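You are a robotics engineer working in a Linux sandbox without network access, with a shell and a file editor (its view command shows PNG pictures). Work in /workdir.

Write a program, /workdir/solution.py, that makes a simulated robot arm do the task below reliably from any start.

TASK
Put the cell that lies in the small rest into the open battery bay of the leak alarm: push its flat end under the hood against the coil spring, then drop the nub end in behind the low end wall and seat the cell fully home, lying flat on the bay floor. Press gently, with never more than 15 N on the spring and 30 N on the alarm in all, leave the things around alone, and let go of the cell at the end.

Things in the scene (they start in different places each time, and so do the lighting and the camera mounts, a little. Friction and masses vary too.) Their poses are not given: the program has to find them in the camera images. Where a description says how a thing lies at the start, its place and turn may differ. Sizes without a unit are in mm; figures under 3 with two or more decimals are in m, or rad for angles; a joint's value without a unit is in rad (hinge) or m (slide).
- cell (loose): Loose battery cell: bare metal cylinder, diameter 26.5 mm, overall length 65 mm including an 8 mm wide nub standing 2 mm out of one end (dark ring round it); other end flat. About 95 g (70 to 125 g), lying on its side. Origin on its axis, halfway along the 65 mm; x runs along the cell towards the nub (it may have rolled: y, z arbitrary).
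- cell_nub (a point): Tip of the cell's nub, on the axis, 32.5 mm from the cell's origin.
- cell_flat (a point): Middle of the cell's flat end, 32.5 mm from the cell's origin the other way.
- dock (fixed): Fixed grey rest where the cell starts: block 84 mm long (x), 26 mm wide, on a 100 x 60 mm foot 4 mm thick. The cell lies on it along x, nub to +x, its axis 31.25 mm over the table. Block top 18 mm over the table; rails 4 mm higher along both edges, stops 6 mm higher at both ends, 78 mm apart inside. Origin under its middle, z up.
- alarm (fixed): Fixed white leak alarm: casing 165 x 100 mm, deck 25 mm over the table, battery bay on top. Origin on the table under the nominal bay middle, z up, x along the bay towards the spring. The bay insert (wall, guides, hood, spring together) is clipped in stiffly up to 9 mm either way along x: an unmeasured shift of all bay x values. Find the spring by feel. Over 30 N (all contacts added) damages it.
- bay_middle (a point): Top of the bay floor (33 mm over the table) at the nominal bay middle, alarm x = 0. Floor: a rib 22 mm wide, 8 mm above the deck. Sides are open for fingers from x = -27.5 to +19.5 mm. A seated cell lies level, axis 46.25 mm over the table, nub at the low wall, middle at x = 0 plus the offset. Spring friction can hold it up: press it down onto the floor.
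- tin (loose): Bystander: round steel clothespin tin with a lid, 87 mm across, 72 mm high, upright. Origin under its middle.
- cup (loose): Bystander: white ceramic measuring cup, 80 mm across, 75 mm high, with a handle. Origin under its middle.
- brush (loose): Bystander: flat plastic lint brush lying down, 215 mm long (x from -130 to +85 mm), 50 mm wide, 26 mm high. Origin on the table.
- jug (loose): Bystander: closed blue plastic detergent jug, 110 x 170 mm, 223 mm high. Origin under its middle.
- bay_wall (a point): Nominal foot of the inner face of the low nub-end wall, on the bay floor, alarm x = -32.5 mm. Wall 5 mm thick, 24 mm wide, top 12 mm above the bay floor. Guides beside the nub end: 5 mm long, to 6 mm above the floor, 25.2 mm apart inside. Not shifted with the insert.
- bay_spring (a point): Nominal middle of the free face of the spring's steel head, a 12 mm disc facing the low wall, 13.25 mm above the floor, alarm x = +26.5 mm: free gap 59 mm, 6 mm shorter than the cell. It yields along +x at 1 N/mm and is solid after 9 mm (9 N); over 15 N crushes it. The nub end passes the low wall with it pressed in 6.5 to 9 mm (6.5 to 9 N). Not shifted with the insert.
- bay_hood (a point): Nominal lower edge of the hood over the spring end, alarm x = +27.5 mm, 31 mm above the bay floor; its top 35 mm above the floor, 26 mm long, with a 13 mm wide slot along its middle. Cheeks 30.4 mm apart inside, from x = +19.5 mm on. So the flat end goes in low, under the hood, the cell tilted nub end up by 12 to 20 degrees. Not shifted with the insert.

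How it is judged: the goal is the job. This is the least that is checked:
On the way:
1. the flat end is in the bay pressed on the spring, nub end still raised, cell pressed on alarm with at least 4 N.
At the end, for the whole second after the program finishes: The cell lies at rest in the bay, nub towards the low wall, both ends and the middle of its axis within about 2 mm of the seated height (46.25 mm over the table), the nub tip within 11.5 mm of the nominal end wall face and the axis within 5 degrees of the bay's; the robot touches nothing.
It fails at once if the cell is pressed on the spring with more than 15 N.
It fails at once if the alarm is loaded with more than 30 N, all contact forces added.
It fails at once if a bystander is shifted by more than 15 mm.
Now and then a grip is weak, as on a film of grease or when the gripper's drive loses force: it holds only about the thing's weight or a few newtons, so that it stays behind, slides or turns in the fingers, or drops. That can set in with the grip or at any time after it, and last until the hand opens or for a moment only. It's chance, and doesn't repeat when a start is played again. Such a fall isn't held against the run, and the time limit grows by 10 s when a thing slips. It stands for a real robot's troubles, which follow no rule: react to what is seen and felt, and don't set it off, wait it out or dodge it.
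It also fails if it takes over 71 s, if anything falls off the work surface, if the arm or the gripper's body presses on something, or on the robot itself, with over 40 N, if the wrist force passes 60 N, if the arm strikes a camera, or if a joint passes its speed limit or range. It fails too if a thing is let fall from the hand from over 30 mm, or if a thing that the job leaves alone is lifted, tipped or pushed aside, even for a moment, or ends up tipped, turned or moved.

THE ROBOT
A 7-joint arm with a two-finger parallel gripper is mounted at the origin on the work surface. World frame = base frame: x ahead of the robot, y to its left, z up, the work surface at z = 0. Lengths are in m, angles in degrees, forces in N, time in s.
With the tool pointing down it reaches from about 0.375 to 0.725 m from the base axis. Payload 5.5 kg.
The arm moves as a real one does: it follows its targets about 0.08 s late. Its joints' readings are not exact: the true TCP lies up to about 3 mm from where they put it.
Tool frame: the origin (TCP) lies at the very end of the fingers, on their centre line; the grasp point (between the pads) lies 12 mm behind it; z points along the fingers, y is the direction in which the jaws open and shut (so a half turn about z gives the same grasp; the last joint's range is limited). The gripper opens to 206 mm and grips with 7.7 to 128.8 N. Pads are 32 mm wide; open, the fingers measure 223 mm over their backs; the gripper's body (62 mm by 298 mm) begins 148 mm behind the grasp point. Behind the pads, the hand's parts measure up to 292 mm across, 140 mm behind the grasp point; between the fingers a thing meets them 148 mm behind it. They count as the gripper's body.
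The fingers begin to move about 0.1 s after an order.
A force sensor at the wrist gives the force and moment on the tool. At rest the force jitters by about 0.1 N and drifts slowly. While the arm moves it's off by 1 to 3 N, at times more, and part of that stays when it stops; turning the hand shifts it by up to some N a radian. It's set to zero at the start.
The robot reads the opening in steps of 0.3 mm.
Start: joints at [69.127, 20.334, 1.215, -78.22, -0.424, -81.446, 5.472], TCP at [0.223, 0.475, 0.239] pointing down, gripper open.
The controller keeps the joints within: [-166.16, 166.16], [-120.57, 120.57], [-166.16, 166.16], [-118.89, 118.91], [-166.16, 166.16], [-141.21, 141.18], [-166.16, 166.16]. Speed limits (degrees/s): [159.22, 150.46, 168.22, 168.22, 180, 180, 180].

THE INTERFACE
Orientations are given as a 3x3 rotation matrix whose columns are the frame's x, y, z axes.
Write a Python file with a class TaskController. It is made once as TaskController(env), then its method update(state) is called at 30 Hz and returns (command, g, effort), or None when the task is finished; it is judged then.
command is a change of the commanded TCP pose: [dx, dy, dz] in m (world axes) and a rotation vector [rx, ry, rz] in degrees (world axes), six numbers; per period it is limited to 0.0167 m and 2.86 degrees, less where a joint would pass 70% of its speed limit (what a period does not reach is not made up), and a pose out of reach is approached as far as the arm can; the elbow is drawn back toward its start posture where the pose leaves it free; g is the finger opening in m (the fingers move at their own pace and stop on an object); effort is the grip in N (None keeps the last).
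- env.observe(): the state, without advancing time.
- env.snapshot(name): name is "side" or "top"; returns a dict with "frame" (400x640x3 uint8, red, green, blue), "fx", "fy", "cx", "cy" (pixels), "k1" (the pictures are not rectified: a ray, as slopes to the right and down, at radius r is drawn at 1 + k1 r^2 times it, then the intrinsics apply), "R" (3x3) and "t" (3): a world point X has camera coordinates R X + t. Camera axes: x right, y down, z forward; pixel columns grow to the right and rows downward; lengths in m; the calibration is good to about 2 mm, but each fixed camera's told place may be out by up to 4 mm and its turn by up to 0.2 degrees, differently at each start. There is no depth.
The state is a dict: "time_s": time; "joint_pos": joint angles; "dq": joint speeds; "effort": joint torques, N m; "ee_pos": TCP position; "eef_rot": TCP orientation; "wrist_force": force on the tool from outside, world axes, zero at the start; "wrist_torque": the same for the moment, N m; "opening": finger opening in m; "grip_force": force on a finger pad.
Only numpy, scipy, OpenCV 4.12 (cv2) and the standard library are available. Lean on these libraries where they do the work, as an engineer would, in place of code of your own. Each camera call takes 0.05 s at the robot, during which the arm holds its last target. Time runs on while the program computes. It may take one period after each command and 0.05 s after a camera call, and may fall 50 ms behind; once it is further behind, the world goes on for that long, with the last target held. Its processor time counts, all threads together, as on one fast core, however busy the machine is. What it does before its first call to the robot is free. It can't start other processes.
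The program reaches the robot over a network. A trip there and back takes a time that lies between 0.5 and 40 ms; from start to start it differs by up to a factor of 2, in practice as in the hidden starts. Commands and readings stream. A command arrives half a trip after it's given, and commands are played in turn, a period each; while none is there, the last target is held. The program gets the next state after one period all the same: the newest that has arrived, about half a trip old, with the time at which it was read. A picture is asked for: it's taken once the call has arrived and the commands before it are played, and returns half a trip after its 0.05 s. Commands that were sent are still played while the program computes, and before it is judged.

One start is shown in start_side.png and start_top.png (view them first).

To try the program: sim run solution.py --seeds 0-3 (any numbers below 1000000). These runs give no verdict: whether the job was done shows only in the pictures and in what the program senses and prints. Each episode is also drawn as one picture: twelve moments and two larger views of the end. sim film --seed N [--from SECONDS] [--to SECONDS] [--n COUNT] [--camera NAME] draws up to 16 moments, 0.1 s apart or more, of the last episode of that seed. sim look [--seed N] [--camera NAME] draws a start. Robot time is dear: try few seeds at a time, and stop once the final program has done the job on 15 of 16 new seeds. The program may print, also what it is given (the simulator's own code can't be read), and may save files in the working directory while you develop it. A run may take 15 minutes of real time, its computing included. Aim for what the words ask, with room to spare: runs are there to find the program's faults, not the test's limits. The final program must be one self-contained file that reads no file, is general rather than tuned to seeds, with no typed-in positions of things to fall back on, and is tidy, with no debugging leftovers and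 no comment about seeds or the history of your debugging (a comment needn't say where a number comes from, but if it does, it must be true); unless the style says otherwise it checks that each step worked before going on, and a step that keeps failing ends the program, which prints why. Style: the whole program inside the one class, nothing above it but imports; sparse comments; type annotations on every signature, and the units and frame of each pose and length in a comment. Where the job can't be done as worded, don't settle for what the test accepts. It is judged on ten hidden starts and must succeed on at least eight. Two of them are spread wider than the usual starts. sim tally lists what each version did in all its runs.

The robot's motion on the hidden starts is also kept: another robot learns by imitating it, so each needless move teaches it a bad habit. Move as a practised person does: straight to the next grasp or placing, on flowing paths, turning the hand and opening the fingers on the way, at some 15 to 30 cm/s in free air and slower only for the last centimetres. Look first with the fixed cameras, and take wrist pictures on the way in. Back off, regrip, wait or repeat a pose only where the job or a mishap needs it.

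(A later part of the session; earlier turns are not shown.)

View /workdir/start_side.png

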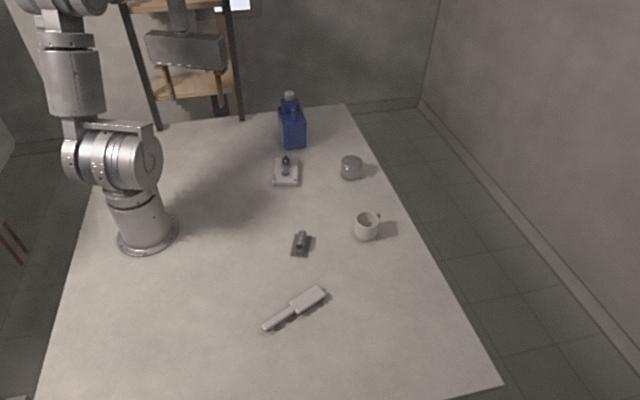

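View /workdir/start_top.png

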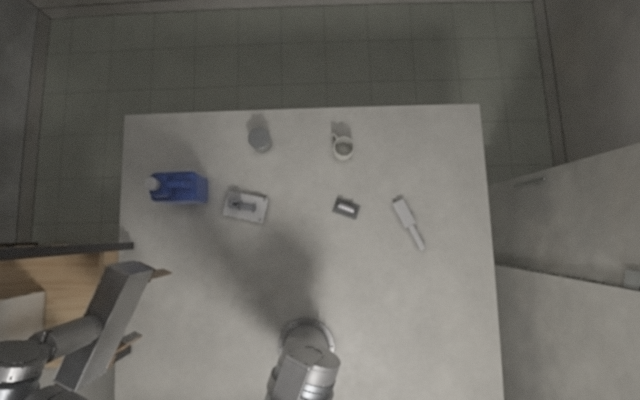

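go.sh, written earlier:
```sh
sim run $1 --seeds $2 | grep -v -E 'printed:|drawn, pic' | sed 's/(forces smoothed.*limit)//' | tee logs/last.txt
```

```bash
cd /workdir && cat solution.py | sed -n 1,480p
```

```bash
cd /workdir && cat solution.py | sed -n 481,1000p; cat dev/go.sh dev/wrap.py dev/show.py
```

```text
from __future__ import annotations

from collections import deque
from collections.abc import Callable, Generator
from functools import cache
from typing import Any

import cv2
import numpy as np
from scipy.interpolate import BPoly, BSpline
from scipy.spatial.distance import cdist
from scipy.spatial.transform import Rotation


class TaskController:
    """Takes the cell from its rest and fits it into the alarm's bay.

    The world frame is the robot's base frame. Dock, alarm and hand are found by fitting drawn models to the pictures;
    the hand's fit cancels the side camera's error. The spring and the floor are found by feel."""

    PERIOD = 1 / 30  # s
    LEANS = (13, 10, 16, 7, 19, 4, 22, 1, 25)  # degrees between the fingers and the cell's upright, best first
    GRIP, SOFT = 22.0, 8.0  # N
    PRESS, GAP = 7.3, 2.3  # mm: the spring's compression, and the flat end's height over the floor
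    HOVER = np.array([-4, 0, 36, 24.0])  # place over the bay: x, y, gap (bay frame, mm), tilt (degrees)
    TRIM = np.array([0.006] * 3 + [0.015] * 3)  # largest steering correction: m, rad
    TONES = {"casing": 1.03, "grille": 0.9, "screw1": 0.95, "screw-1": 0.95,
             "cell": 0.7, "hood": 0.7, "floor": 0.7}  # rough brightness, as a share of the table's

    class Failure(Exception):
        """Ends the program, with the reason."""

    class Part:
        """Convex solid for drawing; vertices in m, in its object's frame. Higher layers are drawn later."""

        def __init__(self, name: str, layer: float, near: np.ndarray, far: np.ndarray) -> None:
            n = len(near)
            self.name, self.layer = name, layer
            self.vertices = np.vstack([near, far]) / 1000  # the two end polygons come in mm
            self.middle = self.vertices.mean(0)
            self.faces = [[i, (i + 1) % n, (i + 1) % n + n, i + n] for i in range(n)]
            self.faces += [list(range(n)), list(range(n, 2 * n))]
            corner = self.vertices[[face[:3] for face in self.faces]]
            self.points = corner[:, 0]
            normals = np.cross(corner[:, 1] - corner[:, 0], corner[:, 2] - corner[:, 1])
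            self.normals = normals * np.sign((normals * (self.points - self.middle)).sum(1, keepdims=True))

    class View:
        """Patch of a picture, explained as flat-coloured faces in front of a backdrop."""

        FINE = 4  # drawn samples per pixel, each way

        def __init__(self, camera: dict, parts: list, rot: np.ndarray, pos: np.ndarray,
                     backdrop: np.ndarray | None = None, margin: int = 7) -> None:
            # rot, pos (m): first guess of the object's frame in the world; margin in pixels
            self.camera, self.eye = camera, -camera["R"].T @ camera["t"]
            uv = TaskController.project(camera, np.vstack([p.vertices for p in parts]) @ rot.T + pos)
            full = np.array(camera["frame"].shape[1::-1])
            self.corner = np.clip(np.floor(uv.min(0)) - margin, 0, full - 8).astype(int)
            end = np.clip(np.ceil(uv.max(0)) + margin, self.corner + 8, full).astype(int)
            w, h = self.size = tuple(int(n) for n in end - self.corner)
            window = np.s_[self.corner[1]:end[1], self.corner[0]:end[0]]
            self.image = camera["frame"][window].astype(np.float32)
            self.backdrop = (np.full_like(self.image, np.median(self.image)) if backdrop is None
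                             else backdrop[window].astype(np.float32))
            self.first, self.count = {}, 3  # labels 0, 1, 2: backdrop, shadow on the table, shadow on the first part
            for part in parts:
                if part.name not in self.first:
                    self.first[part.name] = self.count
                    self.count += len(part.faces)
            self.top_of_first = 2 + len(parts[0].faces)
            self.pixel = (np.arange(h * self.FINE)[:, None] // self.FINE * w
                          + np.arange(w * self.FINE) // self.FINE).ravel() * self.count
            y, x = np.mgrid[-1:1:h * 1j, -1:1:w * 1j].astype(np.float32)
            self.ramps = [np.ones_like(x), x, y, x * x, x * y, y * y]
            outline = cv2.resize(np.float32(self.draw(parts, rot, pos, None) > 0), self.size)
            disc = cv2.getStructuringElement(cv2.MORPH_ELLIPSE, (2 * margin + 1, 2 * margin + 1))
            self.used = np.flatnonzero(cv2.dilate(outline, disc))
            self.weight = np.ones(len(self.used), np.float32)

        def draw(self, parts: list, rot: np.ndarray, pos: np.ndarray, light: np.ndarray | None) -> np.ndarray:
            """Face labels for the object at rot, pos (world, m); light: world xy run of a shadow per height."""
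            def pixels(points: np.ndarray) -> list:
                uv = TaskController.project(self.camera, points @ rot.T + pos)
                return np.split(np.int32(np.round(((uv - self.corner + 0.5) * self.FINE - 0.5) * 16)), cuts)

            def shadow(height: float, skip: int) -> np.ndarray:
                mask = np.zeros((self.size[1] * self.FINE, self.size[0] * self.FINE), np.uint8)
                if light is not None:
                    cast = vertices + np.maximum(vertices[:, 2:] - height, 0) * (np.r_[light, -1] @ rot)
                    for points in pixels(cast)[skip:]:
                        cv2.fillConvexPoly(mask, cv2.convexHull(points), 1, cv2.LINE_8, 4)
                return mask

            vertices = np.vstack([p.vertices for p in parts])
            cuts = np.cumsum([len(p.vertices) for p in parts])[:-1]
            eye = (self.eye - pos) @ rot
            labels, drawn = shadow(0, 0), pixels(vertices)
            depth = [(p.layer, -round(abs(p.middle[1] - eye[1]), 4), -abs(p.middle[0] - eye[0])) for p in parts]
            for i in sorted(range(len(parts)), key=depth.__getitem__):
                part = parts[i]
                for k in np.flatnonzero((part.normals * (eye - part.points)).sum(1) > 0):
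                    cv2.fillConvexPoly(labels, drawn[i][part.faces[k]], int(self.first[part.name] + k), cv2.LINE_8, 4)
                if i == 0 and light is not None:
                    labels[(labels == self.top_of_first) & (shadow(part.vertices[:, 2].max(), 1) > 0)] = 2
            return labels

        def blur(self, image: np.ndarray, sigma: float = 0.95) -> np.ndarray:
            return cv2.GaussianBlur(image, (0, 0), sigma)

        def explain(self, labels: np.ndarray) -> np.ndarray:
            """Fit the face colours and soft shading; returns what is left over, per pixel and channel."""
            w, h = self.size
            share = np.bincount(self.pixel + labels.ravel(), minlength=w * h * self.count)
            share = share.reshape(h, w, -1).astype(np.float32) / self.FINE ** 2
            seen = 1 + np.flatnonzero(share.any((0, 1))[1:])
            table, deck = share[..., 0] + share[..., 1], share[..., 2] + share[..., self.top_of_first]
            raised = share[..., self.top_of_first + 1:].sum(2)
            clear = self.blur(share[..., 0])
            shading = [self.blur(on * self.blur(by, reach))
                       for on, by in ((table, 1 - table), (deck, raised)) for reach in (1.5, 4)]
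            shading += [clear * self.backdrop.mean(2) / 128 * ramp for ramp in self.ramps] + self.ramps[1:3]
            faces = self.blur(np.ascontiguousarray(share[..., seen])) if len(seen) else share[..., :0]
            self.basis = np.dstack([faces] + shading).reshape(w * h, -1)[self.used].astype(float)
            rest = (self.image - clear[..., None] * self.backdrop).reshape(-1, 3)[self.used]
            level = np.median(self.image)
            colours, left = self.regress(rest - level * (1 - clear.reshape(-1, 1)[self.used]))
            self.palette = np.zeros((1, 256, 4), np.float32)
            self.palette[0, 1:, :3] = level
            self.palette[0, seen, :3] += colours[:len(seen)]
            self.palette[0, 0, 3] = 1
            self.gain = 1 + float(colours[len(seen) + 4].mean()) / 128
            return left

        def regress(self, values: np.ndarray) -> tuple[np.ndarray, np.ndarray]:
            weighted = self.basis.T * self.weight
            found = np.linalg.solve(weighted @ self.basis + 0.02 * np.eye(len(weighted)), weighted @ values)
            return found, values - self.basis @ found

        def paint(self, labels: np.ndarray) -> np.ndarray:
            fine = cv2.LUT(cv2.merge([labels] * 4), self.palette)
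            image = self.blur(cv2.resize(fine, self.size, interpolation=cv2.INTER_AREA))
            return (image[..., :3] + image[..., 3:] * self.gain * self.backdrop).reshape(-1, 3)[self.used]

    def __init__(self, env: Any) -> None:
        cv2.setNumThreads(1)
        self.env, self.job = env, self.run()
        self.forces, self.trail = deque(maxlen=8), deque(maxlen=5)
        self.trim = np.zeros(6)  # steering correction, world: m, rad
        self.opening = 0.206  # m
        self.effort, self.eased = self.GRIP, self.SOFT  # N: the grip now, and while seating
        self.rate = 0.0  # degrees per period by which the nub end swings down

    # Seeing.

    @staticmethod
    def project(camera: dict, points: np.ndarray) -> np.ndarray:
        """World points (m) to pixels."""
        local = points @ camera["R"].T + camera["t"]
        ray = local[..., :2] / local[..., 2:]
        ray = ray * (1 + camera["k1"] * (ray ** 2).sum(-1, keepdims=True))
        return ray * [camera["fx"], camera["fy"]] + [camera["cx"], camera["cy"]]

    @staticmethod
    def turn(axis: str, degrees: float) -> np.ndarray:
        return Rotation.from_euler(axis, degrees, degrees=True).as_matrix()

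    def box(self, name: str, layer: float, x: tuple, y: tuple, z: tuple, y_end: tuple | None = None) -> Part:
        """Extents in mm; y_end tapers it towards z[1]."""
        ends = [np.array([[x[0], v[0], w], [x[1], v[0], w], [x[1], v[1], w], [x[0], v[1], w]], float)
                for v, w in ((y, z[0]), (y_end or y, z[1]))]
        return self.Part(name, layer, *ends)

    def cell_part(self, layer: float, middle: np.ndarray, axes: np.ndarray) -> Part:
        """Cell body about middle (mm); the first of the axes points to the flat end."""
        angle = np.arange(12) * np.pi / 6
        ends = [np.c_[np.full(12, x), 13.25 * np.cos(angle), 13.25 * np.sin(angle)] for x in (-30.5, 32.5)]
        return self.Part("cell", layer, *(end @ axes.T + middle for end in ends))

    def refine(self, views: list, scene: Callable, guess: np.ndarray, steps: np.ndarray, acts: list,
               rounds: int, spread: np.ndarray) -> tuple[np.ndarray, float]:
        """Robust Gauss-Newton fit of scene(values, view number) to the views; acts lists each view's values.

        Returns the values and the share of the contrast that stays unexplained."""
        values, misfit = np.array(guess, float), 1.0
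        for _ in range(rounds):
            normal, slope, misfit = np.diag(spread ** -2.0), (guess - values) / spread ** 2, 0.0
            for k, (view, act) in enumerate(zip(views, acts)):
                if not act:
                    continue
                left = view.explain(view.draw(*scene(values, k)))
                size = np.sqrt((left ** 2).mean(1))
                noise = 1.5 * np.median(size) + 0.5
                view.weight = 1 / (1 + (size / (2.5 * noise)) ** 2)
                misfit += size.mean() / view.image.reshape(-1, 3)[view.used].std(0).mean() / len(views)
                change = np.hstack([(view.paint(view.draw(*scene(values + d, k)))
                                     - view.paint(view.draw(*scene(values - d, k)))) / (2 * d.sum())
                                    for d in np.diag(steps)[act]])
                change = view.regress(change)[1].reshape(-1, len(act), 3)
                weighted = change * view.weight[:, None, None] / (10 * noise ** 2)
                normal[np.ix_(act, act)] += np.einsum("pic,pjc->ij", weighted, change)
                slope[act] += np.einsum("pic,pc->i", weighted, left)
            move = np.clip(np.linalg.solve(normal, slope) / steps, -2.5, 2.5)
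            values += move * steps
            if np.abs(move).max() < 0.1:
                break
        return values, misfit

    def dock_parts(self, slide: float) -> list:
        """Dock frame (mm), turned so that x points to the cell's flat end; slide moves the cell along it."""
        return [self.box("foot", 0, (-50, 50), (-30, 30), (0, 4)), self.box("block", 1, (-42, 42), (-13, 13), (4, 22)),
                self.cell_part(2, np.array([slide, 0, 31.25]), np.eye(3))]

    def alarm_parts(self, shift: float) -> list:
        """Alarm frame, mm; shift moves the bay insert along x."""
        def insert(name: str, layer: float, x: tuple, y: tuple, z: tuple) -> TaskController.Part:
            return self.box(name, layer, (x[0] + shift, x[1] + shift), y, z)

        parts = [self.box("casing", 0, (-77, 87), (-49.3, 49.3), (0, 25)),
                 self.box("grille", 1, (61.5, 74.5), (-13.5, 13.5), (25, 25.3)),
                 insert("floor", 2, (-40, 48), (-11, 11), (25, 33)),
                 insert("pit", 3, (15, 48), (-15, 15), (33, 33.2)),
                 insert("wall", 4, (-37.5, -32.5), (-12, 12), (33, 45)),
                 insert("back", 4, (48, 53.5), (-15, 15), (25, 68)),
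                 insert("coil", 4, (28, 48), (-5.5, 5.5), (40.5, 52)),
                 insert("head", 4, (26.5, 28), (-5.5, 5.5), (40.5, 52))]
        for k in (-1, 1):
            parts += [self.box(f"screw{k}", 1, (-68, -60), (36 * k, 44 * k), (25, 26)),
                      insert("wall", 4, (-32.5, -27.5), (12.6 * k, 14.7 * k), (25, 39)),
                      insert("cheek", 4, (19.5, 53.5), (15.2 * k, 18.5 * k), (25, 67)),
                      insert("hood", 5, (27.5, 53.5), (6.5 * k, 18 * k), (64, 68))]
        return parts

    def hand_parts(self, opening: float) -> list:
        """The hand as it looks in the pictures: tool frame, mm; opening in m."""
        half = opening * 500
        parts = [self.box("body", 4, (-31, 31), (-149, 149), (-202, -169.5)),
                 self.box("bevel", 3, (-30.5, 30.5), (-149, 149), (-169.5, -165.5), (-148, 148))]
        for k in (-1, 1):
            parts += [self.box(f"finger{k}", 1, (-16, 16), (k * (half + 3.2), k * (half + 7.5)), (-1.5, -153),
                               (k * (half + 4.5), k * (half + 13.5))),
                      self.box(f"pad{k}", 1, (-12, 12), (k * half, k * (half + 3.2)), (-1.5, -82)),
                      self.box(f"flange{k}", 2, (-31.5, 31.5), (k * (half + 4), k * (half + 41.5)), (-153, -165.5))]
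        return parts

    def plan_view(self, camera: dict, image: np.ndarray, height: float) -> tuple[np.ndarray, np.ndarray]:
        """The image resampled on a 4 mm world grid at that height (m), and the grid's xy (m)."""
        grid = np.mgrid[0.2:0.9:0.004, -0.6:0.6:0.004].transpose(1, 2, 0)
        uv = self.project(camera, np.dstack([grid, np.full(grid.shape[:2], height)])).astype(np.float32)
        return cv2.remap(image, uv, None, cv2.INTER_LINEAR, borderMode=cv2.BORDER_REPLICATE), grid

    def search(self, height: float, pattern: list, taken: np.ndarray | None, count: int) -> list:
        """Likeliest world xy (m) and yaw (degrees) of a pattern at height (m) in the top picture, away from taken.

        The pattern lists rectangles: x from, x to, half width (all mm) and tone."""
        def band(image: np.ndarray) -> np.ndarray:
            return cv2.GaussianBlur(image, (0, 0), 1) - cv2.GaussianBlur(image, (0, 0), 5)

        plan, grid = self.plan_view(self.top, self.top["frame"].max(2), height)
        plan = cv2.copyMakeBorder(band(np.log(plan.astype(np.float32) + 5)), *[28] * 4, cv2.BORDER_REPLICATE)
        across = np.mgrid[-28:29, -28:29].transpose(1, 2, 0) * 4.0
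        yaws, scores = np.arange(0, 180, 10), []
        for yaw in yaws:
            x, y = (across @ self.turn("z", yaw)[:2, :2]).transpose(2, 0, 1)
            template = sum(tone * ((x > x0) & (x < x1) & (abs(y) < half)) for x0, x1, half, tone in pattern)
            scores.append(cv2.matchTemplate(plan, band(np.float32(template)), cv2.TM_CCOEFF_NORMED))
        scores = np.array(scores)
        reach = np.linalg.norm(grid, axis=2)
        scores[:, (reach < 0.33) | (reach > 0.78)] = -1
        if taken is not None:
            scores[:, np.linalg.norm(grid - taken, axis=2) < 0.08] = -1
        if scores.max() < 0.35:
            raise self.Failure("the dock or the alarm is not to be seen")
        found = []
        for _ in range(count):
            k, i, j = np.unravel_index(scores.argmax(), scores.shape)
            found.append((grid[i, j], float(yaws[k])))
            scores[:, np.linalg.norm(grid - grid[i, j], axis=2) < 0.06] = -1
        return found

    def align(self, camera: dict, parts: list, rot: np.ndarray, pos: np.ndarray) -> tuple[np.ndarray, float]:
        """World xy move (mm) from pos (m) that best lays a plain sketch of the parts on the picture, and the match."""
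        def band(image: np.ndarray) -> np.ndarray:
            detail = view.blur(image, 0.8) - view.blur(image, 5)
            return cv2.resize(detail, None, fx=3, fy=3, interpolation=cv2.INTER_CUBIC)

        view = self.View(camera, parts, rot, pos, margin=10)
        tones = np.ones(256, np.float32)
        for part in parts:
            tones[view.first[part.name]:][:len(part.faces)] = self.TONES.get(part.name, 0.6)
        tones[view.first[parts[0].name]:view.top_of_first] *= 0.85
        sketch = cv2.resize(tones[view.draw(parts, rot, pos, None)], view.size, interpolation=cv2.INTER_AREA)
        picture = np.minimum(view.image.max(2) / np.median(view.image.max(2)), 1.15)
        scores = cv2.matchTemplate(band(picture), band(sketch)[18:-18, 18:-18], cv2.TM_CCOEFF_NORMED)
        _, match, _, best = cv2.minMaxLoc(scores)
        uv = self.project(camera, pos + [[0, 0, 0], [0.001, 0, 0], [0, 0.001, 0]])
        return np.linalg.solve((uv[1:] - uv[0]).T, (np.array(best) - 18) / 3), match

    def locate(self, model: Callable, starts: list, apart: np.ndarray | None) -> np.ndarray:
        """Fit a fixed thing to both first pictures, from the best of the starts: world xy (m) and yaw (degrees).

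        apart hints how far the cameras disagree (world xy, mm).
        Returns world xy (mm) by the top and by the side camera, yaw, the model's shift (mm) and the light."""
        def scene(values: np.ndarray, k: int) -> tuple:
            return (shaped(values[5]), self.turn("z", values[4]), np.r_[values[2 * k:2 * k + 2] / 1000, 0],
                    values[6:] if values[6:].any() else None)

        def shadow_misfit(light: np.ndarray) -> float:
            total = 0.0
            for k, view in enumerate(views):
                total += np.log(np.abs(view.explain(view.draw(*scene(np.r_[values[:6], light], k)))).mean())
                total += 0.1 * (view.palette[0, 1].sum() > view.gain * view.backdrop[0, 0].sum())
            return total

        def likeness(start: tuple) -> float:
            pose = self.turn("z", start[1]), np.r_[start[0], 0]
            return sum(self.align(camera, shaped(0.0), *pose)[1] for camera in (self.top, self.side))

        shaped = cache(model)
        steps, spread = np.array([1.6, 1.6, 1.5, 2.2, 1.5, 2, 0.08, 0.08]), np.array([20, 20, 20, 20, 20, 8, 0.5, 0.5])
        xy, yaw = max(starts, key=likeness)
        values = np.r_[xy * 1000, xy * 1000, yaw, 0, 0, 0]
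        values[:2] += self.align(self.top, *scene(values, 0)[:3])[0]
        view = self.View(self.top, *scene(values, 0)[:3])
        values = self.refine([view], scene, values, steps, [[0, 1, 4, 5]], 3, spread)[0]
        values[2:4] = values[:2]
        values[2:4] += self.align(self.side, *scene(values, 1)[:3])[0]
        if apart is not None:
            view = self.View(self.side, *scene(values, 1)[:3])
            tries = [self.refine([None, view], scene, guess, steps, [[], [2, 3]], 4, spread)
                     for guess in (values, np.r_[values[:2], values[:2] + apart, values[4:]])]
            values = tries[np.argmin([misfit for _, misfit in tries])][0]
        views = [self.View(camera, *scene(values, k)[:3], margin=6) for k, camera in enumerate((self.top, self.side))]
        values[6:] = min((0.8 * self.turn("z", a)[:2, 0] for a in range(0, 360, 45)), key=shadow_misfit)
        return self.refine(views, scene, values, steps, [[0, 1, 4, 5, 6, 7], [2, 3, 4, 5, 6, 7]], 6, spread)[0]

    def survey(self) -> None:
        """Find the cell's middle and the bay floor's middle (world, m) as the side camera places them.

        Both frames have z up and x towards the flat end or the spring. Which end is flat is checked in the hand."""
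        self.top, self.side = self.env.snapshot("top"), self.env.snapshot("side")
        docks = self.search(0.012, [(-50, 50, 30, -1), (-30, 30, 9, 0.6)], None, 1)
        alarms = self.search(0.033, [(-93, 93, 60, -0.5), (-83, 83, 50, 0.55), (-48, 48, 15, -1)], docks[0][0], 4)
        alarm = self.locate(self.alarm_parts, [(xy, yaw - half) for xy, yaw in alarms for half in (0, 180)], None)
        dock = self.locate(self.dock_parts, docks, alarm[2:4] - alarm[:2])
        self.cell_rot, self.bay_rot = self.turn("z", dock[4]), self.turn("z", alarm[4])
        self.cell_seen = (np.r_[dock[2:4], 31.25] + dock[5] * self.cell_rot[:, 0]) / 1000
        self.bay_seen = (np.r_[alarm[2:4], 33] + alarm[5] * self.bay_rot[:, 0]) / 1000
        self.docked = self.cell_seen, self.cell_rot
        self.light = (alarm[6:] + dock[6:]) / 2
        self.apart = (dock[2:4] - dock[:2] + alarm[2:4] - alarm[:2]) / 2  # side less top camera, world xy, mm
        self.offset = np.r_[self.apart / 2000, 0]
        red, _, blue = cv2.split(np.float32(self.top["frame"]))
        (foot, grid), (shoulder, _) = (self.plan_view(self.top, np.uint8(blue > 1.35 * red + 5), z) for z in (0, 0.14))
        self.jug = grid[(foot & shoulder) > 0][::4]  # world xy (m) of points in the blue jug's footprint

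    def sight_hand(self, holding: bool) -> dict:
        """Update offset (world, m): where the side camera sees the hand, less where the joints put it."""
        def scene(values: np.ndarray, _: int) -> tuple:
            return parts, rot, pos + np.r_[values / 1000, 0], None

        before, camera = self.state, self.env.snapshot("side")
        self.state = self.env.observe()
        rot, pos = self.state["eef_rot"], (before["ee_pos"] + self.state["ee_pos"]) / 2
        parts = self.hand_parts(self.state["opening"])
        if holding:
            parts.append(self.cell_part(1, self.held_pos * 1000, self.held_rot))
        view = self.View(camera, parts, rot, pos + self.offset, self.side["frame"], 5)
        upper = view.draw([self.box("body", 0, (-31, 31), (-160, 160), (-300, -192))], rot, pos + self.offset, None)
        keep = upper[::view.FINE, ::view.FINE].ravel()[view.used] == 0
        view.used, view.weight = view.used[keep], view.weight[keep]
        values, misfit = self.refine([view], scene, self.offset[:2] * 1000, np.array([1.5, 2.0]), [[0, 1]], 7,
                                     np.full(2, 10.0))
        if misfit < 0.55:
            # The picture tells depth poorly, so along the line of sight this look is averaged with the one before.
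            change, sight = np.r_[values / 1000, 0] - self.offset, (pos - view.eye) * [1, 1, 0]
            self.offset = self.offset + change - 0.5 * holding * sight * (change @ sight) / (sight @ sight)
        return camera

    def nub_is_wrong(self, camera: dict) -> bool:
        """Whether the held cell's raised end clearly shows plain metal instead of the dark ring."""
        pos, rot = self.state["ee_pos"] + self.offset, self.state["eef_rot"]
        axes = rot @ self.held_rot
        end = pos + rot @ self.held_pos - 0.031 * axes[:, 0]
        sight = -camera["R"].T @ camera["t"] - end
        if -axes[:, 0] @ sight < 0.6 * np.linalg.norm(sight):
            return False
        grid = np.mgrid[-30:31, -20:21].transpose(1, 2, 0) / 1000  # m, up and across the end face
        uv = self.project(camera, end + grid @ axes[:, [2, 1]].T).astype(np.float32)
        face = cv2.remap(camera["frame"].mean(2).astype(np.float32), uv, None, cv2.INTER_CUBIC)
        radius = np.hypot(*np.mgrid[-15:16, -15:16])
        ring = cv2.GaussianBlur(np.float32((radius < 4) | (radius > 11)), (0, 0), 2.8)
        match = cv2.matchTemplate(face, ring, cv2.TM_CCOEFF_NORMED)
        middle = face[15:46, 5:36][radius < 8]
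        return bool(match.max() < 0.5 and match[11:20].max() < 0.4 and middle.std() < 0.05 * middle.mean())

    def changed_spot(self, cameras: list) -> np.ndarray | None:
        """World xy (m) where both pictures differ most from the first ones, apart from the dock."""
        score = 1.0
        for now, first in zip(cameras, (self.top, self.side)):
            change = np.log((now["frame"].mean(2) + 10) / (first["frame"].mean(2) + 10)).astype(np.float32)
            change = np.abs(cv2.GaussianBlur(change, (0, 0), 1) - cv2.GaussianBlur(change, (0, 0), 8))
            plan, grid = self.plan_view(now, change, 0.022)
            score = score * np.sqrt(cv2.GaussianBlur(plan, (0, 0), 4))
        reach = np.linalg.norm(grid, axis=2)
        score[(reach < 0.3) | (np.linalg.norm(grid - self.first_pos[:2], axis=2) < 0.2)] = 0
        peaks = score * (score == cv2.dilate(score, np.ones((9, 9))))
        peaks[np.linalg.norm(grid - self.docked[0][:2], axis=2) < 0.028] = 0
        return grid[np.unravel_index(peaks.argmax(), peaks.shape)] if peaks.max() > 0.025 else None

    def fit_loose_cell(self, cameras: list, xy: np.ndarray) -> None:
        """Set the cell's frame from a fit near xy (world, m), keeping the flat end on the side where it last was."""
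        def scene(values: np.ndarray, k: int) -> tuple:
            place = values[:2] - (self.apart + values[3:]) * (k == 0)
            return parts, self.turn("z", values[2]), np.r_[place / 1000, ground], self.light

        def misfit(values: np.ndarray) -> float:
            for view in views:
                view.weight[:] = 1
            return sum(np.log((view.explain(view.draw(*scene(values, k))) ** 2).mean()) for k, view in enumerate(views))

        x, y = 1000 * np.abs((xy - self.bay_seen[:2]) @ self.bay_rot[:2, :2])
        ground = 0.033 if x < 40 and y < 12 else 0.025 if x < 85 and y < 50 else 0.0
        parts = [self.cell_part(0, np.array([0, 0, 13.25]), np.eye(3))]
        room = parts + [self.box("cell", 0, (-45, 45), (-45, 45), (0, 26))]
        views = [self.View(camera, room, np.eye(3), np.r_[xy, ground], first["frame"], 5)
                 for camera, first in zip(cameras, (self.top, self.side))]
        guesses = [np.r_[1000 * xy + self.turn("z", yaw)[:2, :2] @ [along, across], yaw, 0, 0]
                   for yaw in range(0, 180, 18) for along in range(-27, 28, 9) for across in (-6, 0, 6)]
        steps, spread = np.array([2, 2.5, 4, 1.5, 1.5]), np.array([15, 15, 40, 1.5, 1.5])
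        values = min((self.refine(views, scene, guess, steps, [[0, 1, 2, 3, 4], [0, 1, 2]], 6, spread)[0]
                      for guess in sorted(guesses, key=misfit)[:4]), key=misfit)
        self.cell_seen = np.r_[values[:2] / 1000, ground + 0.01325]
        self.keep_heading(self.turn("z", values[2]))

    def keep_heading(self, rot: np.ndarray) -> None:
        self.cell_rot = rot if rot[:, 0] @ self.cell_rot[:, 0] > 0 else self.turn("z", 180) @ rot

    # Motion. self.pos (m) and self.rot are the TCP pose wanted, in the world; every yield is one period.

    def update(self, state: dict) -> tuple[np.ndarray, float, float] | None:
        self.state = state
        self.forces.append(np.r_[state["wrist_force"], state["wrist_torque"]])
        try:
            next(self.job)
        except StopIteration:
            return None
        except self.Failure as failure:
            print(f"Stopped: {failure}.")
            return None
        # The joints stick by some mm at the TCP, so slow moves steer on the gap to the target of 0.11 s ago.
        self.trail.append((self.pos, self.rot))
        error = sum(share * np.r_[pos - state["ee_pos"], Rotation.from_matrix(rot @ state["eef_rot"].T).as_rotvec()]
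                    for share, (pos, rot) in zip((0.3, 0.7), self.trail))
        speed = np.linalg.norm(self.trail[-1][0] - self.trail[0][0]) / (4 * self.PERIOD)
        slow = np.interp(speed, (0.02, 0.1), (1, 0))
        error = slow * np.clip(error, -self.TRIM / 2, self.TRIM / 2)
        self.trim = np.clip(self.trim * (0.96 + 0.04 * slow) + 0.075 * slow * error, -self.TRIM, self.TRIM)
        steer = self.trim + 0.35 * error
        pos, rot = self.pos + steer[:3], Rotation.from_rotvec(steer[3:]).as_matrix() @ self.rot
        move, swing = pos - self.sent_pos, Rotation.from_matrix(rot @ self.sent_rot.T).as_rotvec(degrees=True)
        move, swing = move / max(1.0, np.linalg.norm(move) / 0.014), swing / max(1.0, np.linalg.norm(swing) / 2.8)
        self.sent_pos = self.sent_pos + move
        self.sent_rot = Rotation.from_rotvec(swing, degrees=True).as_matrix() @ self.sent_rot
        return np.r_[move, swing], self.opening, self.effort

    def wait(self, seconds: float) -> Generator:
        for _ in range(round(seconds / self.PERIOD)):
            yield

    def settle(self) -> Generator:
        """Let the arm catch up with its target."""
        yield from self.wait(0.1)
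        for _ in range(12):
            before = self.state["ee_pos"]
            yield
            if np.linalg.norm(self.state["ee_pos"] - before) < 0.0005:
                break
        pos, rot = self.state["ee_pos"], self.state["eef_rot"]
        if np.linalg.norm(pos - self.pos) > 0.008 or Rotation.from_matrix(rot @ self.rot.T).magnitude() > 0.03:
```

```text
            # The controller has cut some commands short, so count anew from where the arm is.
            self.sent_pos, self.sent_rot, self.trim = pos, rot, np.zeros(6)
            yield from self.wait(0.8)

    @staticmethod
    def wrist_angle(pos: np.ndarray, heading: np.ndarray) -> float:
        """Roughly the last joint's angle (rad) with the TCP at pos (world, m) and tool x along heading."""
        return float(np.angle(complex(*pos[:2]) / complex(*heading[:2])))

    def glide(self, points: list, rot: np.ndarray, speed: float = 0.3, turning: tuple = (0.0, 1.0)) -> Generator:
        """Smooth TCP path guided by the points (world, m) at up to speed (m/s), turning over that share of the time."""
        guide = np.array([self.pos, *points])
        degree = min(3, len(points))
        knots = np.r_[[0] * degree, np.linspace(0, 1, len(guide) - degree + 1), [1] * degree]
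        path = BSpline(knots, guide, degree)(np.linspace(0, 1, 200))
        run = np.r_[0, np.cumsum(np.linalg.norm(np.diff(path, axis=0), axis=1))]
        # The yaw goes the way round that keeps the last joint in range; the rest of the turn is the hand's lean.
        start = self.rot
        wrist = self.wrist_angle(guide[-1], rot[:, 0]) - self.wrist_angle(guide[0], start[:, 0])
        yaw = self.wrist_angle(guide[-1], guide[0]) - wrist
        lean = Rotation.from_matrix(start.T @ self.turn("z", -np.degrees(yaw)) @ rot).as_rotvec()
        seconds = max(run[-1] / speed + 0.55 * min(1.0, run[-1] / 0.05), np.sqrt(run[-1] * 10),
                      np.degrees(max(np.hypot(yaw, np.linalg.norm(lean)) / 48, abs(wrist) / 58)) / np.ptp(turning), 0.2)
        count = int(np.ceil(seconds / self.PERIOD))
        time = np.arange(1, count + 1) / count
        ramp = np.minimum(time * max(seconds / 0.45, 2.3), (1 - time + 0.5 / count) * max(seconds / 0.7, 1.7))
        pace = np.sin(np.pi / 2 * np.minimum(ramp, 1)) ** 2
        turned = np.sin(np.pi / 2 * np.interp(time, turning, (0, 1))) ** 2
        for gone, share in zip(np.cumsum(pace) / pace.sum() * run[-1], turned):
            self.pos = np.array([np.interp(gone, run, axis) for axis in path.T])
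            self.rot = self.turn("z", np.degrees(yaw * share)) @ start @ Rotation.from_rotvec(lean * share).as_matrix()
            yield

    def over(self, goal: np.ndarray, level: float) -> list:
        """Guide points (world, m) that lead to goal at about the height level (m), clear of the robot's base."""
        points = [np.r_[self.pos[:2], level - 0.02]] if self.pos[2] < level - 0.03 else []
        least = min(0.48, np.linalg.norm(self.pos[:2]), np.linalg.norm(goal[:2]))
        for share in (0.33, 0.67):
            xy = self.pos[:2] + share * (goal - self.pos)[:2]
            points.append(np.r_[xy * max(1.0, least / np.linalg.norm(xy)), level])
        if goal[2] < level - 0.02:
            points.append(np.r_[goal[:2], min(level, goal[2] + 0.07)])
        return points + [goal]

    def halt(self) -> None:
        """Stay where the hand is, and stop pressing."""
        self.pos, self.rot, self.trim = self.state["ee_pos"], self.state["eef_rot"], np.zeros(6)
        self.trail.extend([(self.pos, self.rot)] * 5)

    def holding(self) -> bool:
        return 0.023 < self.state["opening"] < 0.03

    def while_holding(self, motion: Generator) -> Generator:
        """Play the motion; if the cell leaves the fingers, brake and return False."""
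        for _ in motion:
            yield
            if not self.holding():
                step = self.trail[-1][0] - self.trail[-2][0]
                for k in range(1, 7):
                    self.pos = self.pos + step * 0.7 ** k
                    yield
                return False
        return True

    def tare(self) -> None:
        self.zero = np.mean(list(self.forces)[-5:], 0)

    def felt(self, axes: np.ndarray, count: int = 2) -> np.ndarray:
        """Contact force on the tool (N) along the given axes, over the last count readings."""
        return (np.mean(list(self.forces)[-count:], 0) - self.zero)[:3] @ axes

    @staticmethod
    def beyond(value: Any, band: float) -> Any:
        return value - np.clip(value, -band, band)

    # The grip. held_pos (m) and held_rot are the cell's frame in the tool frame. A place is the cell's pose in the
    # bay frame: the flat face's x at the spring head's top, its y, its gap over the floor (all mm), and the nub-up
    # tilt (degrees).

    def plan_grip(self, depth: float) -> None:
        """Fingertips depth (m) past the cell's axis, 6 mm towards the nub, the hand leaning away from the hood."""
        lean = self.turn("y", -self.lean) @ np.diag([self.facing, -self.facing, -1.0])
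        self.held_rot, self.held_pos = lean.T, lean.T @ [0.006, 0, 0] - [0, 0, depth]

    def hand_for(self, cell_pos: np.ndarray, cell_rot: np.ndarray) -> tuple[np.ndarray, np.ndarray]:
        """TCP pose that goes with that frame of the cell (both world, m)."""
        rot = cell_rot @ self.held_rot.T
        return cell_pos - rot @ self.held_pos, rot

    def cell_in_bay(self, place: np.ndarray | tuple) -> tuple[np.ndarray, np.ndarray]:
        """The cell's frame (world, m) at a place."""
        x, y, gap, tilt = place
        axes = self.turn("y", tilt)
        z = gap + 13.25 * axes[0, 0]
        flat = np.array([x - (19.25 - z) * np.tan(np.radians(tilt)), y, z])
        return self.bay_seen - self.offset + self.bay_rot @ (flat - 32.5 * axes[:, 0]) / 1000, self.bay_rot @ axes

    def place_at(self, pos: np.ndarray, rot: np.ndarray) -> np.ndarray:
        """The held cell's place for a TCP pose (world, m)."""
        along = rot @ self.held_rot[:, 0] @ self.bay_rot
        x, y, z = 1000 * (pos + rot @ self.held_pos - self.bay_seen + self.offset) @ self.bay_rot + 32.5 * along
        tilt = -np.arcsin(along[2])
        return np.array([x + (19.25 - z) * np.tan(tilt), y, z - 13.25 * np.cos(tilt), np.degrees(tilt)])

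    def measured_place(self) -> np.ndarray:
        return self.place_at(self.state["ee_pos"], self.state["eef_rot"])

    def steer_to_place(self) -> Generator:
        self.pos, self.rot = self.hand_for(*self.cell_in_bay(self.place))
        yield

    def creep(self, goal: Any, give: float = 2.5) -> Generator:
        """Go slowly to the place goal, giving way wherever the force passes give (N)."""
        path = np.array(goal, float) - self.place
        count = int(max(12, np.abs(path / [0.35, 0.2, 0.3, 0.15]).max()))
        for step in np.r_[np.diff(np.sin(np.linspace(0, np.pi / 2, count + 1)) ** 2), np.zeros(8)]:
            over = self.beyond(self.felt(self.bay_rot), give)
            free = np.r_[over * path[:3] >= 0, over[2] < 3]
            self.place = self.place + step * path * free + np.r_[np.clip(0.06 * over, -0.4, 0.4), 0]
            yield from self.steer_to_place()
        self.rate = 0.0

    def close(self, cell: np.ndarray) -> Generator:
        """Shut the fingers softly on the cell, its middle at cell (world, m), giving way to what it rests on."""
        self.effort, firm = self.SOFT, 0
        for step in range(70):
            if step <= 5:
                self.tare()
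            self.opening = max(0.018, self.opening - (0.002 if self.opening > 0.033 else 0.001))
            self.pos = self.pos + np.clip(4e-5 * self.beyond(self.felt(np.eye(3), 1), 0.8), -3e-4, 3e-4)
            firm += self.state["opening"] < 0.0272
            if firm > 1:
                self.effort = self.GRIP
            if firm > 5:
                break
            yield
        self.opening = 0.018
        if self.holding():
            self.held_pos = (cell - self.state["ee_pos"]) @ self.state["eef_rot"] * [1, 0, 1]
        return self.holding()

    # Fetching the cell.

    def choose_grip(self) -> None:
        """Pick the hand's half turn and lean that keep the joints in range, and the hand's body off the tall jug."""
        def wrist_turn(facing: float) -> float:
            angles = np.array([self.wrist_angle(self.pos, self.rot[:, 0]),
                               self.wrist_angle(self.cell_seen, facing * self.cell_rot[:, 0]),
                               self.wrist_angle(self.bay_seen, facing * self.bay_rot[:, 0])])
            return np.abs(np.diff(angles)).sum() + 100 * max(0.0, np.abs(angles[1:]).max() - np.radians(150))

        def shortfall(lean: float) -> float:
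            self.lean = lean
            self.plan_grip(depth)
            cells = [(self.cell_seen + [0, 0, up], self.cell_rot) for up in (0, 0.045)]
            cells += [self.cell_in_bay(place) for place in (self.HOVER, (15, 0, 4, 21), (34, 0, 0, 0))]
            hands = [self.hand_for(*cell) for cell in cells]
            # Shoulder to wrist (m), by a rough model of the arm fitted to its joint readings.
            spans = np.array([np.linalg.norm(pos - 0.477 * rot[:, 2] - [0, 0, 0.302]) for pos, rot in hands])
            low = np.vstack([underside @ rot.T + pos for pos, rot in hands])
            clearance = cdist(low[low[:, 2] < 0.23, :2], self.jug).min(initial=1.0)
            return max(0.0, 0.468 - spans.min(), spans.max() - 0.81, 2 * (0.02 - clearance))

        # The lower edges of the hand's body (tool frame, m).
        underside = np.array([[x, y, -0.16] for x in (-0.031, 0.031) for y in np.linspace(-0.149, 0.149, 21)])
        depth = min(0.009, self.cell_seen[2] - 0.0075)
        self.facing = min((1.0, -1.0), key=wrist_turn)
        self.lean = min(self.LEANS, key=shortfall)
        self.plan_grip(depth)

    def pick(self, level: float) -> Generator:
        """Go to the cell at the height level (world, m) and grip it; returns whether it is in the fingers."""
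        self.choose_grip()
        pos, rot = self.hand_for(self.cell_seen - self.offset, self.cell_rot)
        in_the_open = min(np.linalg.norm(self.cell_seen - other) for other in (self.docked[0], self.bay_seen)) > 0.11
        self.opening = 0.062 if in_the_open else 0.048
        yield from self.glide(self.over(pos + [0, 0, 0.045], level), rot, turning=(0, 0.92))
        yield from self.settle()
        self.tare()
        self.sight_hand(False)
        cell = self.cell_seen - self.offset
        pos, rot = self.hand_for(cell, self.cell_rot)
        self.opening -= 0.006
        for _ in self.glide([pos + [0, 0, 0.02], pos], rot, 0.15):
            if self.felt(np.eye(3), 1)[2] > 7:
                self.halt()
                break
            yield
        return self.pos[2] < pos[2] + 0.005 and (yield from self.close(cell))

    def carry(self) -> Generator:
        """Bring the cell, tilted, over the bay; returns whether it is still in the fingers."""
        hover, rot = self.hand_for(*self.cell_in_bay(self.HOVER))
        return ((yield from self.while_holding(self.glide(self.over(hover, 0.118), rot, turning=(0.12, 0.95))))
                and (yield from self.while_holding(self.settle())))

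    def put_back(self) -> Generator:
        """Lay the cell down where it was taken from."""
        pos, rot = self.hand_for(self.cell_seen - self.offset, self.cell_rot)
        yield from self.glide(self.over(pos + [0, 0, 0.004], 0.118), rot, turning=(0, 0.75))
        self.opening = 0.04
        yield from self.wait(0.4)

    def look_for_cell(self) -> Generator:
        """Clear the cameras' view, and find where the cell has come to rest."""
        self.opening = 0.048
        yield from self.glide(self.over(self.first_pos, self.first_pos[2]), self.first_rot, turning=(0.2, 1))
        last = None
        for _ in range(15):
            cameras = [self.env.snapshot("top"), self.env.snapshot("side")]
            xy = self.changed_spot(cameras)
            if xy is None:
                self.cell_seen = self.docked[0]
                self.keep_heading(self.docked[1])
                return
            if last is not None and np.linalg.norm(xy - last) < 0.001:
                break
            last = xy
            yield from self.wait(0.5)
        if not 0.33 < np.linalg.norm(xy) < 0.76:
            raise self.Failure("the cell has rolled out of reach")
        self.fit_loose_cell(cameras, xy)

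    # Fitting the cell. Each step returns "done" or what went wrong.

    def lower(self) -> Generator:
        """Swoop down in front of the cheeks. An early touch means that the cell has sagged in the fingers."""
        ends = [[self.place_at(self.pos, self.rot), np.zeros(4), np.zeros(4)],
                [[13, 0, 5.3, 21.5], [12, 0, -3.6, -3.8], np.zeros(4)]]
        for place in BPoly.from_derivatives([0, 1.1], ends)(np.linspace(self.PERIOD, 1.1, 33)):
            self.place = place
            if not self.holding():
                return "lost"
            if np.linalg.norm(self.felt(self.bay_rot)) > (3.5 if self.place[2] > 9 else 2.5):
                return "bumped"
            yield from self.steer_to_place()
        if np.linalg.norm(self.felt(self.bay_rot, 5)) < 1.8:
            self.tare()
        self.rate = 0.125
        return "done"

    def push(self) -> Generator:
        """Slide in until the spring (1 N/mm) is pressed in; self.spring becomes its free face's x (bay frame, mm).

        The hand keeps turning meanwhile, which keeps the joints from sticking."""
        place = self.place
        wedged = place[3] < 10.5  # after a regrip the cell may already be caught between spring and wall
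        gap, furthest, held_at, touches = place[2] if wedged else self.GAP, -np.inf, np.inf, []
        for _ in range(180):
            force, x = self.felt(self.bay_rot), self.measured_place()[0]
            push, upward = -force[0], force[2] + np.tan(np.radians(place[3])) * force[0]
            # On the spring, x - push stays put; it grows when the cell slips, and falls at a hard stop.
            origin = x - push
            furthest, held_at = max(furthest, origin), min(held_at, origin) if push > 2 else np.inf
            if push < 1.5:
                touches = []
            elif abs(force[1]) < 2.5 and abs(upward) < 3 and (push > 5.5 or not wedged):
                touches.append(origin)
            self.spring = np.median(touches[-8:]) if len(touches) > 2 else origin
            if not self.holding():
                return "lost"
            if push > 11 or (push > 3.5 and origin < furthest - 2.6 and not wedged):
                return "blocked"
            if origin > min(held_at + 2.5, 35):
                return "slipped"
            if abs(upward) > 7 and not wedged:
                return "bumped"
            if push > 5.8 and x - self.spring > 6.3:
                return "done"
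            pace = 0.1 if wedged else 0.3 if push > 1 else 0.4
            place[0] += np.clip(0.3 * (self.spring + self.PRESS - place[0]), 0.03, pace)
            place[1] += 0.06 * self.beyond(force[1], 0.8)
            lift = 0.05 * self.beyond(upward, 2.0)
            place[2] += lift + np.clip(gap - place[2], -0.12, 0.15)
            gap += lift
            least_tilt, top_rate = (2, 0.05) if wedged else (11, 0.125)
            self.rate = np.clip(0.1 * (place[3] - least_tilt), 0, min(self.rate + 0.012, top_rate))
            place[3] -= self.rate
            yield from self.steer_to_place()
        return "blocked"

    def level(self) -> Generator:
        """Swing the nub end down behind the wall, keeping the spring pressed."""
        place, drift = self.place, 0.0
        for _ in range(240):
            force, pressed = self.felt(self.bay_rot), self.measured_place()[0] - self.spring
            lack = pressed + force[0]  # the sensor drifts as the hand turns; a slip shows as a quick change
            drift += 0.04 * (lack - drift)
            firm = self.effort == self.GRIP
            if not self.holding():
                return "lost"
            if firm and (lack > 3 or lack - max(drift, 0) > 1.8):
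                return "slipped"
            if place[3] <= 0:
                return "done"
            if (force[2] > 5 and place[3] < 8) or not firm:
                self.effort = max(self.eased, self.effort - 3)
            self.spring -= 0.05 * max(0.0, -force[0] - 10)
            aim = self.spring + self.PRESS - max(0.0, pressed - 7.8)
            place[0] += np.clip(aim - place[0], -0.3, 0.12)
            place[1] += 0.06 * self.beyond(force[1], 1.0)
            place[2] += 0.03 * max(0.0, force[2] - 6)
            place[2] -= 0.04 * (force[2] < 3 and place[2] > np.interp(place[3], (0, 6), (1.5, self.GAP)))
            wary = force[2] > 4 or (firm and not 6.3 < pressed < 8.3)
            self.rate = min(self.rate + (0.004 if self.rate < 0.11 else 0.012),
                            max(0.1, self.rate - 0.03) if wary else 0.33, 0.03 + np.sqrt(0.035 * place[3]))
            place[3] = max(0.0, place[3] - self.rate * (force[2] < 8))
            yield from self.steer_to_place()
        return "slipped"

    def seat(self) -> Generator:
        """Press down, easing the grip so that the cell can turn until both ends lie on the floor."""
        place = self.place
        push = -self.felt(self.bay_rot, 5)[0]
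        rest, top = np.clip(self.felt(self.bay_rot, 5)[2], -2, 1.5), self.measured_place()[2]
        for step in range(150):
            force, gap = self.felt(self.bay_rot, 1), self.measured_place()[2]
            down = force[2] - rest
            if not self.holding():
                return "lost"
            if down > 6 and abs(force[1]) < 0.6 * down and step > 3:  # a guide would push sideways
                if gap < 4 and push > 4.8:
                    print(f"Seated: spring at {push:.1f} N, floor felt {gap:+.1f} mm from the expected height.")
                    return "done"
                break
            if gap < -4.5:
                break
            if down < 2.5:
                push = -self.felt(self.bay_rot, 3)[0]
            if gap < 1.3 or down > 2.5 or self.effort < self.GRIP:
                self.effort = max(self.eased, self.effort - 3)
            stuck = gap > top - 0.15 and step < 14 and down < 2.5
            place[1] += np.clip(0.08 * self.beyond(force[1], 1.0), -0.3, 0.3)
            place[2] += 0.1 if down > 6 else -0.13 if stuck else -0.07
            yield from self.steer_to_place()
        self.eased = min(self.GRIP, self.eased + 5)
        return "slipped"

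    def sidestep(self) -> Generator:
        """Back off from a cheek's edge and move away from it; returns False if the stop was something else."""
        wrench = (np.mean(list(self.forces)[-2:], 0) - self.zero).reshape(2, 3) @ self.state["eef_rot"]
        along, across = wrench[0, :2] * self.facing
        side = 1000 * (wrench[1, 2] - 0.046 * across) / min(along, -1.0)  # where it touches: bay y from the axis, mm
        if abs(side) < 4:
            return False
        x, y, gap, _ = self.place
        yield from self.creep([x - 7, y - 2.7 * np.sign(side), gap, 21], 1.5)
        return True

    def regrip(self, width: float) -> Generator:
        """Leave the cell lying in the bay, open to width (m) and take it anew; returns whether that worked."""
        tilted = self.place[3] > 10.5
        if tilted:
            # Lying on the floor and the wall, its flat end at the spring, the cell is tilted 12.5 degrees.
            if self.holding():
                x = self.place[0] + self.felt(self.bay_rot)[0]
                yield from self.creep([max(x, 27), self.place[1], 0, 12.5])
            rest = np.array([np.clip(self.measured_place()[0], 22, 26.5), self.place[1], 0, 12.5])
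        else:
            rest = np.array([np.clip(self.spring, 23, 30) + 5.5, *self.place[1:]])
        self.halt()
        self.opening = width
        yield from self.wait(0.4)
        self.tare()
        self.plan_grip(0.009)
        self.place = self.place_at(self.pos, self.rot)
        yield from self.creep(rest)
        if not (yield from self.close(self.cell_in_bay(rest)[0])):
            return False
        self.halt()
        self.place = self.place_at(self.pos, self.rot)
        if tilted:
            yield from self.creep(self.place + [-4, 0, self.GAP + 0.5, 6], 4)
            if np.linalg.norm(self.felt(self.bay_rot, 5)) < 2:
                self.tare()
        return True

    def fit_cell(self) -> Generator:
        """From over the bay to seated; returns False if the cell has to be looked for."""
        outcome, regrips = (yield from self.lower()), 0
        for _ in range(7):
            for step in (self.push, self.level, self.seat):
                if outcome == "done":
                    outcome = yield from step()
            if outcome == "done":
                return True
            print(f"In the bay: {outcome}.")
            if not (outcome == "blocked" and self.place[3] > 10.5 and (yield from self.sidestep())):
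                regrips += 1
                if not (yield from self.regrip(min(0.032 + 0.004 * regrips, 0.044))):
                    return False
            outcome = "done"
        raise self.Failure("the cell will not go into the bay")

    def let_go(self) -> Generator:
        self.halt()
        self.opening = 0.042
        yield from self.wait(0.25)
        for _ in range(30):
            if self.state["opening"] > 0.034:
                break
            yield
        else:
            raise self.Failure("the fingers do not open")
        yield from self.glide([self.pos - 0.06 * self.rot[:, 2]], self.rot)

    def run(self) -> Generator:
        self.halt()
        self.sent_pos, self.sent_rot = self.first_pos, self.first_rot = self.pos, self.rot
        self.survey()
        level, turned, looked = self.pos[2], False, True  # level: height of the way to the cell (world, m)
        for _ in range(5):
            picked = yield from self.pick(level)
            taken_at = self.pos
            if picked and (yield from self.carry()):
                self.tare()
                if self.nub_is_wrong(self.sight_hand(True)) and not turned:
                    print("The cell is the wrong way round.")
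                    yield from self.put_back()
                    self.cell_rot, turned, level = self.turn("z", 180) @ self.cell_rot, True, 0.09
                    continue
                if (yield from self.fit_cell()):
                    yield from self.let_go()
                    return
            print("The cell is not in the fingers.")
            if picked and looked and np.linalg.norm((self.pos - taken_at)[:2]) < 0.06:  # it stayed behind
                level, looked = self.pos[2], False
            else:
                if picked:
                    self.cell_rot = self.rot @ self.held_rot
                yield from self.look_for_cell()
                level, looked = self.pos[2], True
        raise self.Failure("the cell keeps getting away")
sim run $1 --seeds $2 | grep -v -E 'printed:|drawn, pic' | sed 's/(forces smoothed.*limit)//' | tee logs/last.txt
import sys,pickle,os,numpy as np
sys.path.insert(0,'/workdir')
import solution
np.set_printoptions(precision=2,suppress=True,linewidth=200)
B=solution.TaskController
class TaskController(B):
    def __init__(s,env):
        super().__init__(env); s.log=[]; s.snaps=[]; s.tag=''; s.looks=[]; s.fits=[]
    def locate(s,*a):
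        r=super().locate(*a); s.fits.append(r); return r
    def changed_spot(s,c):
        r=super().changed_spot(c); s.looks.append((c,r)); print('spot',r if r is None else r*1e3); return r
    def sight_hand(s,h):
        p=s.state['ee_pos']; c=super().sight_hand(h); st=s.state
        s.snaps.append((c,st['eef_rot'],(p+st['ee_pos'])/2,st['opening'],h,s.held_pos,s.held_rot,s.offset)); print('sight',s.offset[:2]*1e3,'moved',(st['ee_pos']-p)*1e3); return c
    def alter(s,r): return r
    def update(s,st):
        r=super().update(st)
        s.log.append(dict(st,tag=s.tag,pos=s.pos,rot=s.rot,place=s.measured_place() if hasattr(s,'held_pos') else np.zeros(4),zero=getattr(s,'zero',np.zeros(6))[:3],g=s.opening,e=s.effort,trim=s.trim))
        if r is None:
            n=f'r{int(s.docked[0][0]*1e3)}_{int(s.bay_seen[0]*1e3)}'
            F=[(np.linalg.norm(l['wrist_force']-l['zero']),l['tag']) for l in s.log if l['tag'] in('lower','push','level','seat','let_go','sidestep','regrip','shift')]
            dips=[round(l['time_s'],2) for i,l in enumerate(s.log) if i>8 and l['grip_force']<.8*l['e'] and all(m['e']==l['e'] and .025<m['opening']<.027 and m['g']<.024 for m in s.log[i-8:i+1])]
            print('log',n,'lean',s.lean,'q4',min(l['joint_pos'][3] for l in s.log).round(),'maxF',F and (round(max(F)[0],1),max(F)[1]),'q7',np.abs([l['joint_pos'][6] for l in s.log]).max().round(),'dips',dips[:1],len(dips))
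            pickle.dump(dict(log=s.log,snaps=s.snaps,top=s.top,side=s.side,bay_rot=s.bay_rot,cell_rot=s.docked[1],cell=s.docked[0],bay=s.bay_seen,looks=s.looks,fits=s.fits,end=[s.env.snapshot(n) for n in('top','side')]),open(f'/workdir/logs/{n}.pkl','wb'))
            return r
        return s.alter(r)
def tagged(name):
    def f(s,*a):
        old=s.tag; s.tag=name; r=yield from getattr(B,name)(s,*a); s.tag=old
        if name in('push','seat','sidestep','regrip') or r in(False,'bumped','slipped','lost'):
            print(f"{s.state['time_s']:.2f}",name,r,s.measured_place(),'F',s.felt(s.bay_rot),'spring',round(getattr(s,'spring',0),1))
        return r
    return f
for n in 'pick close carry put_back look_for_cell lower push level seat sidestep regrip let_go'.split(): setattr(TaskController,n,tagged(n))
import sys,pickle,numpy as np,cv2
from plot import plot
from scipy.spatial.transform import Rotation as Rot
o=[]
for n in sys.argv[2:]:
    d=pickle.load(open(f'logs/{n}.pkl','rb')); L=d['log']; tags=[l['tag'] for l in L]
    i=tags.index(sys.argv[1]); L=L[max(i-3,0):][:420]; g=lambda k:np.array([l[k] for l in L]); B=d['bay_rot']
    P=g('place'); F=(g('wrist_force')-g('zero'))@B
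    ref=g('pos'); ref=.7*np.vstack([ref[:1]]*3+[ref[:-3]])+.3*np.vstack([ref[:1]]*4+[ref[:-4]])
    o.append(plot(g('time_s'),[(n+' F',F),('err',np.clip((g('ee_pos')-ref)@B*1e3,-3,3)),('(x-20)/2,y,gap,tilt/3',np.clip(np.c_[(P[:,0]-20)/2,P[:,1],P[:,2],P[:,3]/3],-10,10)),('open grip',np.c_[g('opening')*1e3,g('grip_force')])][:4 if len(sys.argv)<4 else 3],[l['tag'] for l in L],H=260))
cv2.imwrite('pics/plot.png',np.vstack(o))
```

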